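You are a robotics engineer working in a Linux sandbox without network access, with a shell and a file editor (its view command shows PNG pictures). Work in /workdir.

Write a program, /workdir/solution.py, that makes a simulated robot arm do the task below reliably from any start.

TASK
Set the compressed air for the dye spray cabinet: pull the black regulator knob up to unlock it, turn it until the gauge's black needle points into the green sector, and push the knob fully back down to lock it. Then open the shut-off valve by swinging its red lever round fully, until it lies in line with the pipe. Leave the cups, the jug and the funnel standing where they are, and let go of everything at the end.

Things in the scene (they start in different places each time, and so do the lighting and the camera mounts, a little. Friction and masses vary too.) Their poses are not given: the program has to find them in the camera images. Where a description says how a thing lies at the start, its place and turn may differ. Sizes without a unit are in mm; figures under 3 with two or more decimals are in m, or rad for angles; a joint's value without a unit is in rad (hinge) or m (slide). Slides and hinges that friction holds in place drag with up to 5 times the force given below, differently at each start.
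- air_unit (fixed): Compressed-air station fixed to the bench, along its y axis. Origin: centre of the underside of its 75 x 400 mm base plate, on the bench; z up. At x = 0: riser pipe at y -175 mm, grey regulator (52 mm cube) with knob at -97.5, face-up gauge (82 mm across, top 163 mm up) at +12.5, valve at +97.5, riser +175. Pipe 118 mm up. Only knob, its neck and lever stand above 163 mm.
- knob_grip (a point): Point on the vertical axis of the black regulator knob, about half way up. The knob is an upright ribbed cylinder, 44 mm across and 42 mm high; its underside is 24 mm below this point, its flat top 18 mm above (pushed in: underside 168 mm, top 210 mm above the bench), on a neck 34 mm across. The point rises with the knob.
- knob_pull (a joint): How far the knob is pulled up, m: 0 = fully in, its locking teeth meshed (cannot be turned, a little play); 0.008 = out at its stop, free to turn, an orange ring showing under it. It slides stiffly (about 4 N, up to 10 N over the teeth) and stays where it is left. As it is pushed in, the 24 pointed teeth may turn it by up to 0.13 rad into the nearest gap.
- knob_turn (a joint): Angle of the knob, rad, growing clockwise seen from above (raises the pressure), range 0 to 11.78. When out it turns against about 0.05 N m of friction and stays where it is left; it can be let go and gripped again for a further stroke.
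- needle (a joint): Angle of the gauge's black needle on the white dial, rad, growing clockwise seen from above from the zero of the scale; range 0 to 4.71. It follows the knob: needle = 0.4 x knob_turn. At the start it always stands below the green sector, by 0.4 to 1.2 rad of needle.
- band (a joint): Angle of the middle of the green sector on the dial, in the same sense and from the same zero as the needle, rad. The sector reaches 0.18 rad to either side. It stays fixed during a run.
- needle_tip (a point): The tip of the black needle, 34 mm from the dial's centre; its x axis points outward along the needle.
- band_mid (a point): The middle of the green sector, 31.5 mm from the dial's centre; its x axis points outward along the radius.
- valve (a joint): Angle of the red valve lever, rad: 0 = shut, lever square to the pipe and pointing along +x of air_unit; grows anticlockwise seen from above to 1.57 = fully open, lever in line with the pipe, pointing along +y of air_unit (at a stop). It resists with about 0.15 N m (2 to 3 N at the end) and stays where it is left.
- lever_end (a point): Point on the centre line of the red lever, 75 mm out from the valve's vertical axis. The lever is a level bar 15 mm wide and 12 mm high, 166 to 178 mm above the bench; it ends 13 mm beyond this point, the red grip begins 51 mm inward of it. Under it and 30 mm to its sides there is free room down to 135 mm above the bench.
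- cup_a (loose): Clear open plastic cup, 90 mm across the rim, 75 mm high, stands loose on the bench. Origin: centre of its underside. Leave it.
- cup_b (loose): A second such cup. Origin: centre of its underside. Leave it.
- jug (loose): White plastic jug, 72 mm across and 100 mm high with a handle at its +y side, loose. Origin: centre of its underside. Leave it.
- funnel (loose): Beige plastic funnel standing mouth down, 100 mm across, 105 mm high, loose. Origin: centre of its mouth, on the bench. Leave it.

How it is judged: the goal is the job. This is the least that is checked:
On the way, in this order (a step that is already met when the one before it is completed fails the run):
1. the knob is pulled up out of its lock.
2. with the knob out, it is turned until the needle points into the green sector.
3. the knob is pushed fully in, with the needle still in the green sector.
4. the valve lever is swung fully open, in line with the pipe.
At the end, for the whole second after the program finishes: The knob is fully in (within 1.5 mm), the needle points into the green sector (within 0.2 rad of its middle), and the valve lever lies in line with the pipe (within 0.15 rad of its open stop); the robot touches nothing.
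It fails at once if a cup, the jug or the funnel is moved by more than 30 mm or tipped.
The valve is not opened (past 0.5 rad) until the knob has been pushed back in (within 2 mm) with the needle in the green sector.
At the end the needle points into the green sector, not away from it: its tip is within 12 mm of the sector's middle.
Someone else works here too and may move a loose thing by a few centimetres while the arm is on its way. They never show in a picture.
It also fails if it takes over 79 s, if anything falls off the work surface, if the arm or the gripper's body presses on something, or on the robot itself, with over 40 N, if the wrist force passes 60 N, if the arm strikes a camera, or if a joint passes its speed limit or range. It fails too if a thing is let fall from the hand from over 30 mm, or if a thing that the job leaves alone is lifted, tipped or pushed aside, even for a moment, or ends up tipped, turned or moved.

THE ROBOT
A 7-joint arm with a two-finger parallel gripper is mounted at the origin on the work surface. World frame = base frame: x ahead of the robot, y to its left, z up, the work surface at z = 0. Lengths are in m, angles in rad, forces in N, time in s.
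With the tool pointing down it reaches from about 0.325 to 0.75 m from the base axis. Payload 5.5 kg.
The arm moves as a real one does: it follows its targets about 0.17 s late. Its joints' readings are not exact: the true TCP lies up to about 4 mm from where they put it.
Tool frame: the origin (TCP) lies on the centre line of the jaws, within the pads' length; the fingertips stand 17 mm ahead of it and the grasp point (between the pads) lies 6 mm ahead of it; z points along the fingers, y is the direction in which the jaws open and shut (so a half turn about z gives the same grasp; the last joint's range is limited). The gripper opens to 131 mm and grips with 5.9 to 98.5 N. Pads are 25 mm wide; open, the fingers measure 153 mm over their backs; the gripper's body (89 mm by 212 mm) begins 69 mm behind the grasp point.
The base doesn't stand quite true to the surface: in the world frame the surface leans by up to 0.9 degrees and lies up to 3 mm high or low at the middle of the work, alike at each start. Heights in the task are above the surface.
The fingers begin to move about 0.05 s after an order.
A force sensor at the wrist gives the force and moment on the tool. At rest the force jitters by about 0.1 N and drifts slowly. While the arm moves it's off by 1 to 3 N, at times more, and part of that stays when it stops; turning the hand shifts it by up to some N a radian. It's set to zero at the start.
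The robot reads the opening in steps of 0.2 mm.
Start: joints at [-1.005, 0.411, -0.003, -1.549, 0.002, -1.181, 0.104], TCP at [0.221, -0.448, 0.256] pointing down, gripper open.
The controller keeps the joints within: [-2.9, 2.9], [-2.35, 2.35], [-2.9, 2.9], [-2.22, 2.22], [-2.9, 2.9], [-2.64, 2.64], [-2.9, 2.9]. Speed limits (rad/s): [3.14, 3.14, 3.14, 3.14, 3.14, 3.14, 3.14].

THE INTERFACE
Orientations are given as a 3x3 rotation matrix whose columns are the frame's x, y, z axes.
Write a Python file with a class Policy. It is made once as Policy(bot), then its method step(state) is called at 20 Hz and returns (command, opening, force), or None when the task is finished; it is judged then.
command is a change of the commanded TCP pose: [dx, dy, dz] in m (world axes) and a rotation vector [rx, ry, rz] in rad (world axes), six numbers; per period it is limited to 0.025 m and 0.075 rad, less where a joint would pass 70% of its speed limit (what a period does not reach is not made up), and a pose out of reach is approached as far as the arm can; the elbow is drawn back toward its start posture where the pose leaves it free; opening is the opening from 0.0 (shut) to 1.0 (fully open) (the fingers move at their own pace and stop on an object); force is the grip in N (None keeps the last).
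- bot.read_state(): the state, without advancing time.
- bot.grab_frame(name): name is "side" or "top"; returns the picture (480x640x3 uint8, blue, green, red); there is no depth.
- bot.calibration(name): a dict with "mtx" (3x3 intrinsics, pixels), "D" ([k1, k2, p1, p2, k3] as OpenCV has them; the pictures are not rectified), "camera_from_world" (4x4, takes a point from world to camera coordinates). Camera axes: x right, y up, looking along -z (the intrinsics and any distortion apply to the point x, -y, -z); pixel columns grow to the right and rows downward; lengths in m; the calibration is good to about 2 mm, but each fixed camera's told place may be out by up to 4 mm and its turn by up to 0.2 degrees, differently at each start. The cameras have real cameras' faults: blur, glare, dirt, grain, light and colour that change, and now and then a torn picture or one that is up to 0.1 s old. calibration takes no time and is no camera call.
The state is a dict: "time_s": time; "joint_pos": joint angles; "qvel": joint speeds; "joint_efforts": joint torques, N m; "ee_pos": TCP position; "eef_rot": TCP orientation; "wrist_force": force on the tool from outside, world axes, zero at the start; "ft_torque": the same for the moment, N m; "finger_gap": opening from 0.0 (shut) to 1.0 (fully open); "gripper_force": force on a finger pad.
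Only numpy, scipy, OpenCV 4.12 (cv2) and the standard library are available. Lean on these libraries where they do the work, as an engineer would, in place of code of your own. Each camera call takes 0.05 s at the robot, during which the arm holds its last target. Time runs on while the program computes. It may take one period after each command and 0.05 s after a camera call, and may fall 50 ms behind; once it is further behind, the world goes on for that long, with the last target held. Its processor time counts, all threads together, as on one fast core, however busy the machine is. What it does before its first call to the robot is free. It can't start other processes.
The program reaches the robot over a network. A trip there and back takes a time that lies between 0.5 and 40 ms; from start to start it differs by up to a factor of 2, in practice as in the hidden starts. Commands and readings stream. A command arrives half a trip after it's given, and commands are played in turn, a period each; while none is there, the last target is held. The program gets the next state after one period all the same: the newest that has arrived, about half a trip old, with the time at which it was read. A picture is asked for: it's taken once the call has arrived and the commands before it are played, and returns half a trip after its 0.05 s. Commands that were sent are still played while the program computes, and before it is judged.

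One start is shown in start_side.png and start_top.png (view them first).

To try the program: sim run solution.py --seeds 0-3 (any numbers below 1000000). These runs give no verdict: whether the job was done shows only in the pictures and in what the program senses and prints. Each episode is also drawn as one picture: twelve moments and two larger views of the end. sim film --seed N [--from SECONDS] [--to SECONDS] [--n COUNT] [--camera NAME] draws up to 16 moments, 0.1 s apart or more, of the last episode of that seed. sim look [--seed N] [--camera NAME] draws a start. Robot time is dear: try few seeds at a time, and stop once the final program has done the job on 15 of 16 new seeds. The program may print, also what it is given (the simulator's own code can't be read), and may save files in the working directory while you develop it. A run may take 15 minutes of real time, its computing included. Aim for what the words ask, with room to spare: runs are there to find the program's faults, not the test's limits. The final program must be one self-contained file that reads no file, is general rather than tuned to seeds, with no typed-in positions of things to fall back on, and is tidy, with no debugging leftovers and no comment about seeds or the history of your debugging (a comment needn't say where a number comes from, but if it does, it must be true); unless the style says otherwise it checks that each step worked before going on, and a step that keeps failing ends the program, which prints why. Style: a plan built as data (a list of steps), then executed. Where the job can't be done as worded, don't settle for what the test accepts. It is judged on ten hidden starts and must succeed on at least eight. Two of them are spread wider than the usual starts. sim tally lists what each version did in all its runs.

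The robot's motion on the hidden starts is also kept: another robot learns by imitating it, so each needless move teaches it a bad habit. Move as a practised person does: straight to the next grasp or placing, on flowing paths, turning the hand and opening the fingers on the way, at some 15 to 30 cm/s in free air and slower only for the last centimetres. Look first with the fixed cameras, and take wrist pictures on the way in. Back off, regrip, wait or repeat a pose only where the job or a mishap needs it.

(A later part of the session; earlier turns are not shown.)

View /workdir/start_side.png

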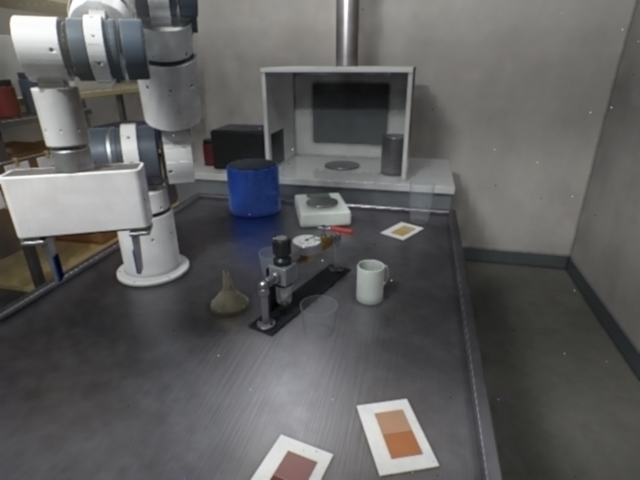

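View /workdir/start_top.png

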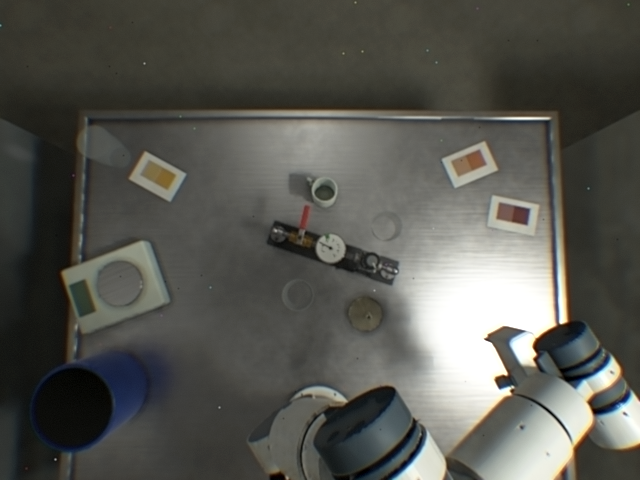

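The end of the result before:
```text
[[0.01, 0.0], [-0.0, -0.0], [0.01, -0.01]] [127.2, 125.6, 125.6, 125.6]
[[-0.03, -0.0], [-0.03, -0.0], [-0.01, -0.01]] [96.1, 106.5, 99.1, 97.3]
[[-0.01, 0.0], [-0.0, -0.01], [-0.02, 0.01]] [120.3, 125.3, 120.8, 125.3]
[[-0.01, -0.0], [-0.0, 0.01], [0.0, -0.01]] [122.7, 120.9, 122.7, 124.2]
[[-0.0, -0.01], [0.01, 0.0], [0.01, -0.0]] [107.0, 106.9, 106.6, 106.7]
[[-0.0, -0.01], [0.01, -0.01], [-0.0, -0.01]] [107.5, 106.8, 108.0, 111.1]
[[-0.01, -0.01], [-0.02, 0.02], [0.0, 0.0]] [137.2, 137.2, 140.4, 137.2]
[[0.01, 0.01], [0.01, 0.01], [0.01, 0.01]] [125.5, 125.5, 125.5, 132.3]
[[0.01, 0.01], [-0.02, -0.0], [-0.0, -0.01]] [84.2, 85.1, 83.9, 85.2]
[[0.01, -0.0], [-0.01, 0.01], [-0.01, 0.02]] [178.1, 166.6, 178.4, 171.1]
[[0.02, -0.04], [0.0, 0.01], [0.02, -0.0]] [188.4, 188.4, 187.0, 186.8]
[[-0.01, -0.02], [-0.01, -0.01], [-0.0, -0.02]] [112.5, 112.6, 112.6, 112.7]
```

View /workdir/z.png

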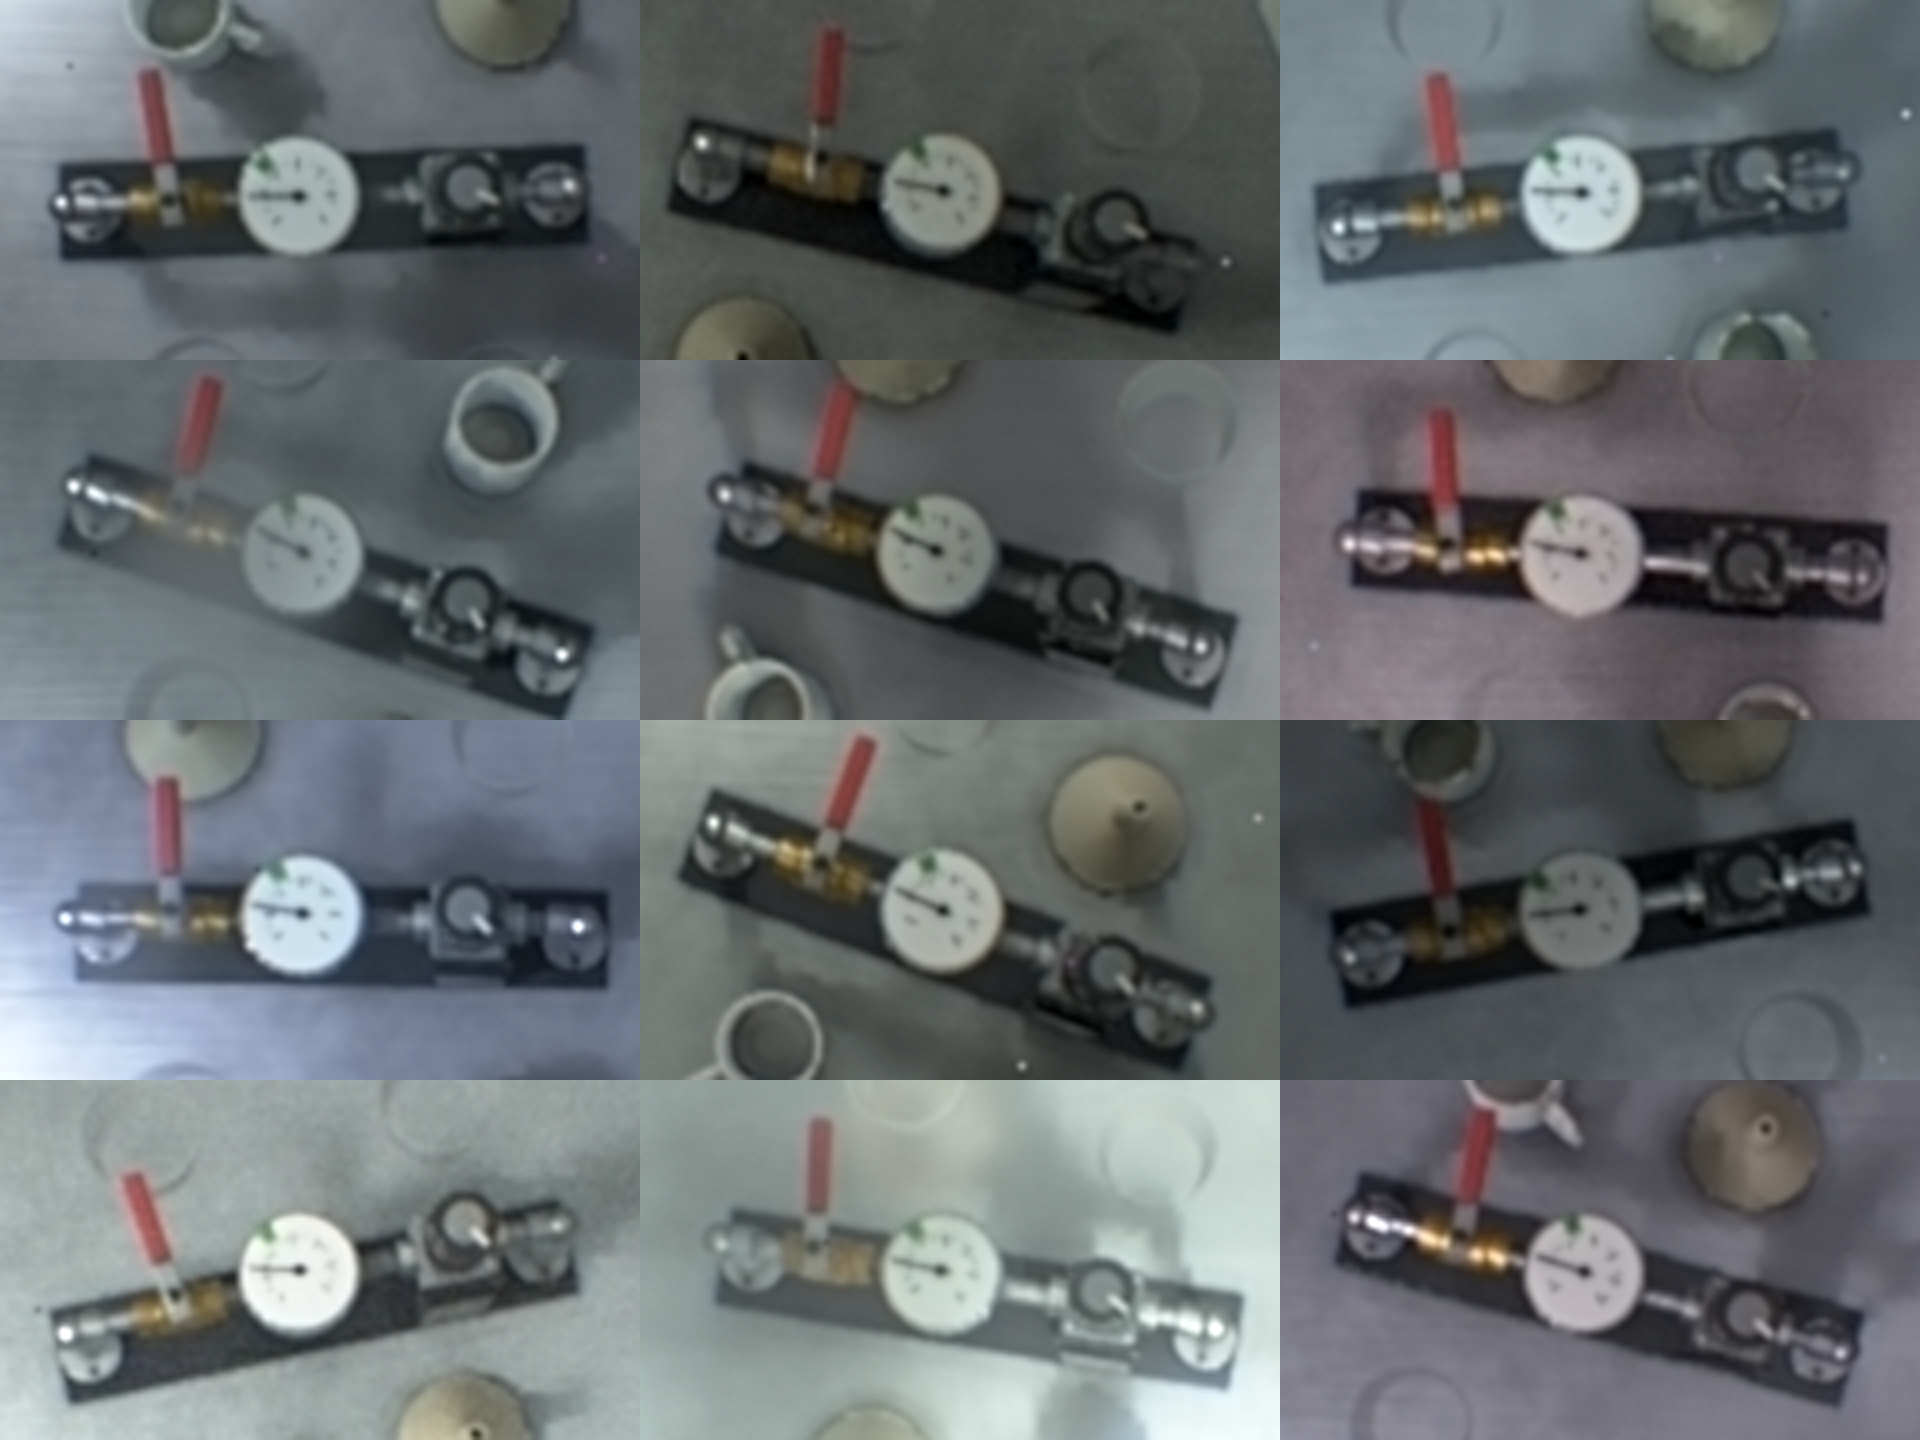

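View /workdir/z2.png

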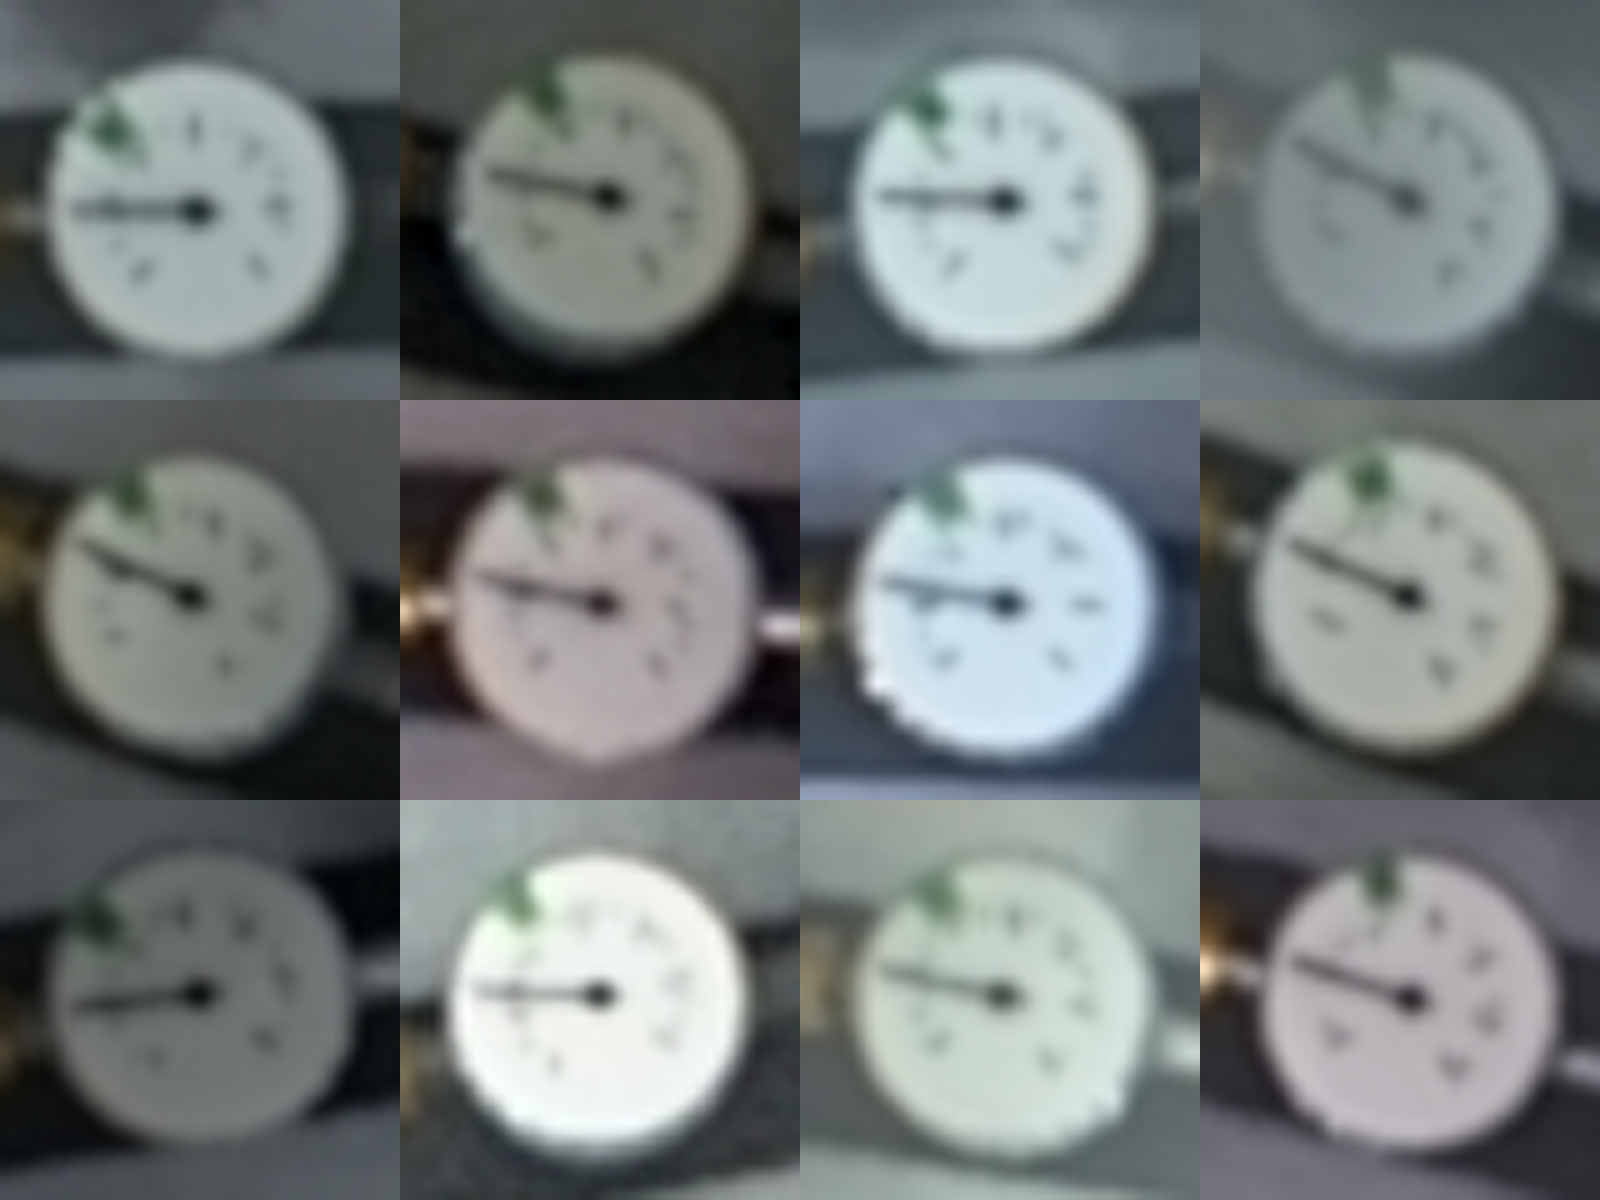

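```bash
cd /workdir; cat > vis.py <<'E'
"""Set the regulator of the compressed-air station and open its shut-off valve.

The top camera gives the station's pose and the gauge reading. Wrist force
takes out the remaining position error once the fingers are on the knob.
"""
from collections import namedtuple

import cv2
import numpy as np
from scipy.interpolate import BSpline
from scipy.ndimage import gaussian_filter1d, map_coordinates
from scipy.optimize import minimize
from scipy.spatial.transform import Rotation

# The station (m, rad): places along its y axis, heights above the bench.
PLATE_HALF_WIDTH, PLATE_HALF_LENGTH, PLATE_Z = 0.0375, 0.200, 0.005
DIAL_Y, DIAL_Z, DIAL_RADIUS = 0.0125, 0.163, 0.041
KNOB_Y, KNOB_Z, KNOB_WIDTH, KNOB_TRAVEL = -0.0975, 0.192, 0.044, 0.008
VALVE_Y, LEVER_Z, LEVER_WIDTH = 0.0975, 0.172, 0.015
RED_FROM, RED_TO = 0.024, 0.088
VALVE_OPEN = 1.57
NEEDLE_PER_KNOB = 0.4


def wrap(angle):
    return (angle + np.pi) % (2 * np.pi) - np.pi


def heading(angle):
    """Level unit vector(s) at the given angle(s) from the x axis."""
    return np.stack([np.cos(angle), np.sin(angle), np.zeros_like(angle)], -1)


def rot_z(angle):
    return Rotation.from_rotvec([0.0, 0.0, angle]).as_matrix()


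def polar_grid(centre, angles, radii):
    """Level points about a centre, shaped (angle, radius, 3)."""
    return centre + heading(angles)[:, None] * radii[:, None]


class Picture:
    """A camera picture that can be sampled at world points."""

    def __init__(self, frames, calibration):
        self.mtx = np.asarray(calibration["mtx"], float)
        self.distortion = np.asarray(calibration["D"], float)
        self.pose = np.diag([1.0, -1.0, -1.0]) @ np.asarray(calibration["camera_from_world"])[:3]
        # The median of three frames thins the grain and drops a torn one.
        a, b, c = frames
        bgr = np.maximum(np.minimum(a, b), np.minimum(np.maximum(a, b), c)).astype(np.float32)
        grey_world = bgr[::8, ::8].mean((0, 1))
        blue, green, red = (plane * (grey_world.mean() / level) + 8.0
                            for plane, level in zip(cv2.split(bgr), grey_world))
        grey = 0.11 * blue + 0.59 * green + 0.30 * red
        self.light = np.log(grey)
        self.red = (red - np.maximum(green, blue)) / grey
        self.green = (green - 0.5 * (red + blue)) / grey

    def pixels(self, points):
        seen = points.reshape(-1, 3) @ self.pose[:, :3].T + self.pose[:, 3]
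        x, y = seen[:, 0] / seen[:, 2], seen[:, 1] / seen[:, 2]
        k1, k2, p1, p2, k3 = self.distortion
        r2 = x * x + y * y
        radial = 1 + r2 * (k1 + r2 * (k2 + r2 * k3))
        u = x * radial + 2 * p1 * x * y + p2 * (r2 + 2 * x * x)
        v = y * radial + 2 * p2 * x * y + p1 * (r2 + 2 * y * y)
        return self.mtx[1, 1] * v + self.mtx[1, 2], self.mtx[0, 0] * u + self.mtx[0, 2]

    def sample(self, channel, points):
        values = map_coordinates(channel, self.pixels(points), order=1, mode="nearest")
        return values.reshape(points.shape[:-1])

    def edge(self, points, normals, reach=0.003):
        """Mean of how much lighter the picture is against the normals than along them (-1 to 1)."""
        inner, outer = self.sample(self.light, np.stack([points - reach * normals, points + reach * normals]))
        return np.mean(np.tanh((inner - outer) / 0.4))


def climb(score, start, steps):
    """Local maximum of score near start; returns (place, score)."""
    start, steps = np.asarray(start, float), np.asarray(steps, float)
    simplex = np.vstack([np.zeros(len(start)), np.eye(len(start))])
    best = minimize(lambda u: -score(start + u * steps), simplex[0], method="Nelder-Mead",
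                    options={"initial_simplex": simplex, "xatol": 0.03, "fatol": 1e-3})
    return start + best.x * steps, -best.fun


def station_guesses(picture, count=3, cell=0.004):
    """(dial centre, yaw) of places in reach with a light disc and, beside it, something red."""
    xs, ys = np.arange(0.15, 0.90, cell), np.arange(-0.55, 0.55, cell)
    grid = np.stack(np.broadcast_arrays(xs[:, None], ys, DIAL_Z), -1)
    light = picture.sample(picture.light, grid)
    red = cv2.GaussianBlur(np.clip(picture.sample(picture.red, grid), 0, 0.4), (0, 0), 0.008 / cell)

    def shifted(image, offset):
        move = np.float32([[1, 0, -offset[1] / cell], [0, 1, -offset[0] / cell]])
        return cv2.warpAffine(image, move, image.shape[::-1], borderMode=cv2.BORDER_REPLICATE)

    rim = heading(np.linspace(0, 2 * np.pi, 24, endpoint=False))
    disc = np.mean([np.tanh((shifted(light, (DIAL_RADIUS - 0.006) * n)
                             - shifted(light, (DIAL_RADIUS + 0.006) * n)) / 0.15) for n in rim], 0)
    yaws = np.linspace(-np.pi, np.pi, 72, endpoint=False)
    dial_to_red = np.array([0.5 * (RED_FROM + RED_TO), VALVE_Y - DIAL_Y, 0.0])
    beside = np.stack([shifted(red, rot_z(yaw) @ dial_to_red) for yaw in yaws])
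    score = np.maximum(disc, 0) ** 2 * np.minimum(beside.max(0), 0.1)
    for _ in range(count):
        i, j = np.unravel_index(score.argmax(), score.shape)
        yield grid[i, j], yaws[beside[:, i, j].argmax()]
        score[np.linalg.norm(grid - grid[i, j], axis=-1) < 0.03] = 0


def fit_dial(picture, guess):
    """Centre of the dial from its light rim and dark hub; returns (centre, quality)."""
    rim = heading(np.linspace(0, 2 * np.pi, 48, endpoint=False))

    def outline(xy):
        return picture.edge(np.append(xy, DIAL_Z) + DIAL_RADIUS * rim, rim)

    def with_hub(xy):
        return outline(xy) - 0.5 * picture.edge(np.append(xy, DIAL_Z) + 0.005 * rim, rim)

    xy, _ = climb(outline, guess[:2], [0.003, 0.003])
    xy, _ = climb(with_hub, xy, [0.001, 0.001])
    return np.append(xy, DIAL_Z), outline(xy)


def fit_plate(picture, dial, yaw):
    """The station's yaw from the long edges of its dark base plate; returns (yaw, quality)."""
    along = np.linspace(-0.95, 0.95, 50) * PLATE_HALF_LENGTH - DIAL_Y
    sides = np.array([-1.0, 1.0])[:, None, None]

    def outline(pose, reach):
        across = heading(pose[1])
        line = [dial[0], dial[1], PLATE_Z] + pose[0] * across + along[:, None] * heading(pose[1] + np.pi / 2)
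        return -picture.edge(line + sides * PLATE_HALF_WIDTH * across, sides * across, reach)

    yaw = max(yaw + np.linspace(-0.3, 0.3, 31), key=lambda a: outline((0.0, a), 0.006))
    pose, quality = climb(lambda p: outline(p, 0.003), [0.0, yaw], [0.002, 0.01])
    return pose[1], quality


def peak_angle(angles, profile, width):
    """Angle and height above the median of the highest peak of a profile round the circle."""
    smooth = gaussian_filter1d(profile, width / (angles[1] - angles[0]), mode="wrap")
    return angles[smooth.argmax()], smooth.max() - np.median(smooth)


ROUND = np.linspace(-np.pi, np.pi, 720, endpoint=False)


def find_needle(picture, dial):
    """World direction of the needle and its contrast. The scale's marks are too short to pass for it."""
    light = picture.sample(picture.light, polar_grid(dial, ROUND, np.linspace(0.009, 0.031, 16)))
    dark = np.sort(np.median(light, 0) - light, 1)
    return peak_angle(ROUND, dark[:, :11].mean(1), 0.04)


def find_band(picture, dial):
    """World direction of the middle of the green sector and its contrast."""
    green = picture.sample(picture.green, polar_grid(dial, ROUND, np.linspace(0.027, 0.036, 6)))
    return peak_angle(ROUND, green.mean(1), 0.12)


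def find_lever(picture, pivot):
    """World direction of the red lever and its contrast."""
    centre = np.array([pivot[0], pivot[1], LEVER_Z + 0.005])
    red = picture.sample(picture.red, polar_grid(centre, ROUND, np.linspace(0.045, RED_TO - 0.005, 10)))
    return peak_angle(ROUND, np.maximum(red, 0).mean(1), 0.06)
E
cat > t1.py <<'E'
import pickle,glob,time
from vis import *
ims=[]
for f in sorted(glob.glob('data/p*.pkl')):
    d=pickle.load(open(f,'rb'));t=time.process_time()
    P=Picture(d['top'][:3],d['cal']['top']);R=[]
    for g,y in station_guesses(P):
        c,q=fit_dial(P,g);yaw,q2=fit_plate(P,c,y);R.append((q+q2,c,yaw,q,q2,y))
    s=[round(r[0],2) for r in R]
    _,c,yaw,q,q2,y=max(R,key=lambda r:r[0])
    n=find_needle(P,c);b=find_band(P,c);pv=c+0.085*heading(yaw+np.pi/2);l=find_lever(P,pv)
    print(np.round(s,2),np.round([*c[:2],yaw,y-yaw,q,q2],3),'needle',np.round([n[0]-yaw,n[1]],2),'band',np.round([b[0]-yaw,b[1]],2),'gap %.3f'%wrap(n[0]-b[0]),'lev',np.round([l[0]-yaw,l[1]],2),round(time.process_time()-t,2))
    m=cv2.resize(np.median(d['top'],0).astype(np.uint8),None,fx=6,fy=6,interpolation=cv2.INTER_CUBIC)
    def px(p):
        v,u=P.pixels(np.array(p));return (np.stack([u,v],-1)*6+2.5).round().astype(np.int32)
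    k=c-0.11*heading(yaw+np.pi/2);k[2]=0.21;pv[2]=.178
    A=np.linspace(0,6.3,40)
    for pts in([c+.041*heading(A)][0],k+.022*heading(A),[c+.037*heading(n[0]),c+.05*heading(n[0])],[c+.037*heading(b[0]),c+.05*heading(b[0])],[pv,pv+.088*heading(l[0])]):
        cv2.polylines(m,[px(pts)],False,(0,255,255),1)
    u,v=px([c])[0];ims.append(m[v-280:v+160,u-290:u+350])
cv2.imwrite('z.png',cv2.vconcat([cv2.hconcat(ims[i:i+3]) for i in range(0,12,3)]))
E
python3 t1.py
```

View /workdir/z.png

```text
[1.55 0.23 0.33] [0.49  0.046 0.059 0.029 0.865 0.689] needle [1.54 0.32] band [0.78 0.11] gap 0.759 lev [0.11 0.48] 0.07
[1.55 0.36 0.39] [ 0.615 -0.117 -0.232  0.057  0.879  0.674] needle [1.57 0.31] band [0.76 0.13] gap 0.803 lev [0.15 0.67] 0.07
[1.38 0.24 0.25] [ 0.507 -0.079  0.087 -0.     0.757  0.623] needle [1.38 0.28] band [0.56 0.12] gap 0.820 lev [0.03 0.68] 0.06
[1.04 0.26 0.31] [ 0.595  0.031 -0.344  0.082  0.605  0.44 ] needle [1.4  0.25] band [0.64 0.07] gap 0.759 lev [0.1  0.56] 0.06
[1.48 0.4  0.44] [ 0.583  0.124 -0.289  0.115  0.828  0.65 ] needle [1.36 0.28] band [0.8  0.12] gap 0.559 lev [0.04 0.69] 0.06
[1.45 0.45 0.48] [ 0.471  0.105 -0.055  0.229  0.73   0.72 ] needle [1.4  0.31] band [0.57 0.11] gap 0.829 lev [0.12 0.69] 0.06
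[1.47 0.36 0.25] [ 0.557  0.144 -0.029  0.116  0.875  0.59 ] needle [1.36 0.3 ] band [0.56 0.09] gap 0.803 lev [0.05 0.51] 0.06
[1.48 0.38 0.27] [ 0.499 -0.073 -0.333 -0.016  0.854  0.624] needle [1.48 0.36] band [0.64 0.12] gap 0.838 lev [0.   0.64] 0.06
[1.4  0.36 0.47] [0.493 0.044 0.201 0.061 0.633 0.768] needle [1.47 0.35] band [0.77 0.14] gap 0.698 lev [-0.01  0.8 ] 0.06
[1.5  0.36 0.22] [0.627 0.001 0.192 0.07  0.822 0.679] needle [1.26 0.23] band [0.49 0.1 ] gap 0.768 lev [0.13 0.55] 0.06
[1.07 0.17 0.26] [ 0.575  0.117 -0.173  0.086  0.588  0.483] needle [1.46 0.29] band [0.72 0.08] gap 0.733 lev [0.11 0.32] 0.06
[1.44 0.5  0.21] [ 0.534  0.003 -0.248 -0.014  0.796  0.64 ] needle [1.48 0.34] band [0.51 0.09] gap 0.969 lev [0.07 0.68] 0.06
```

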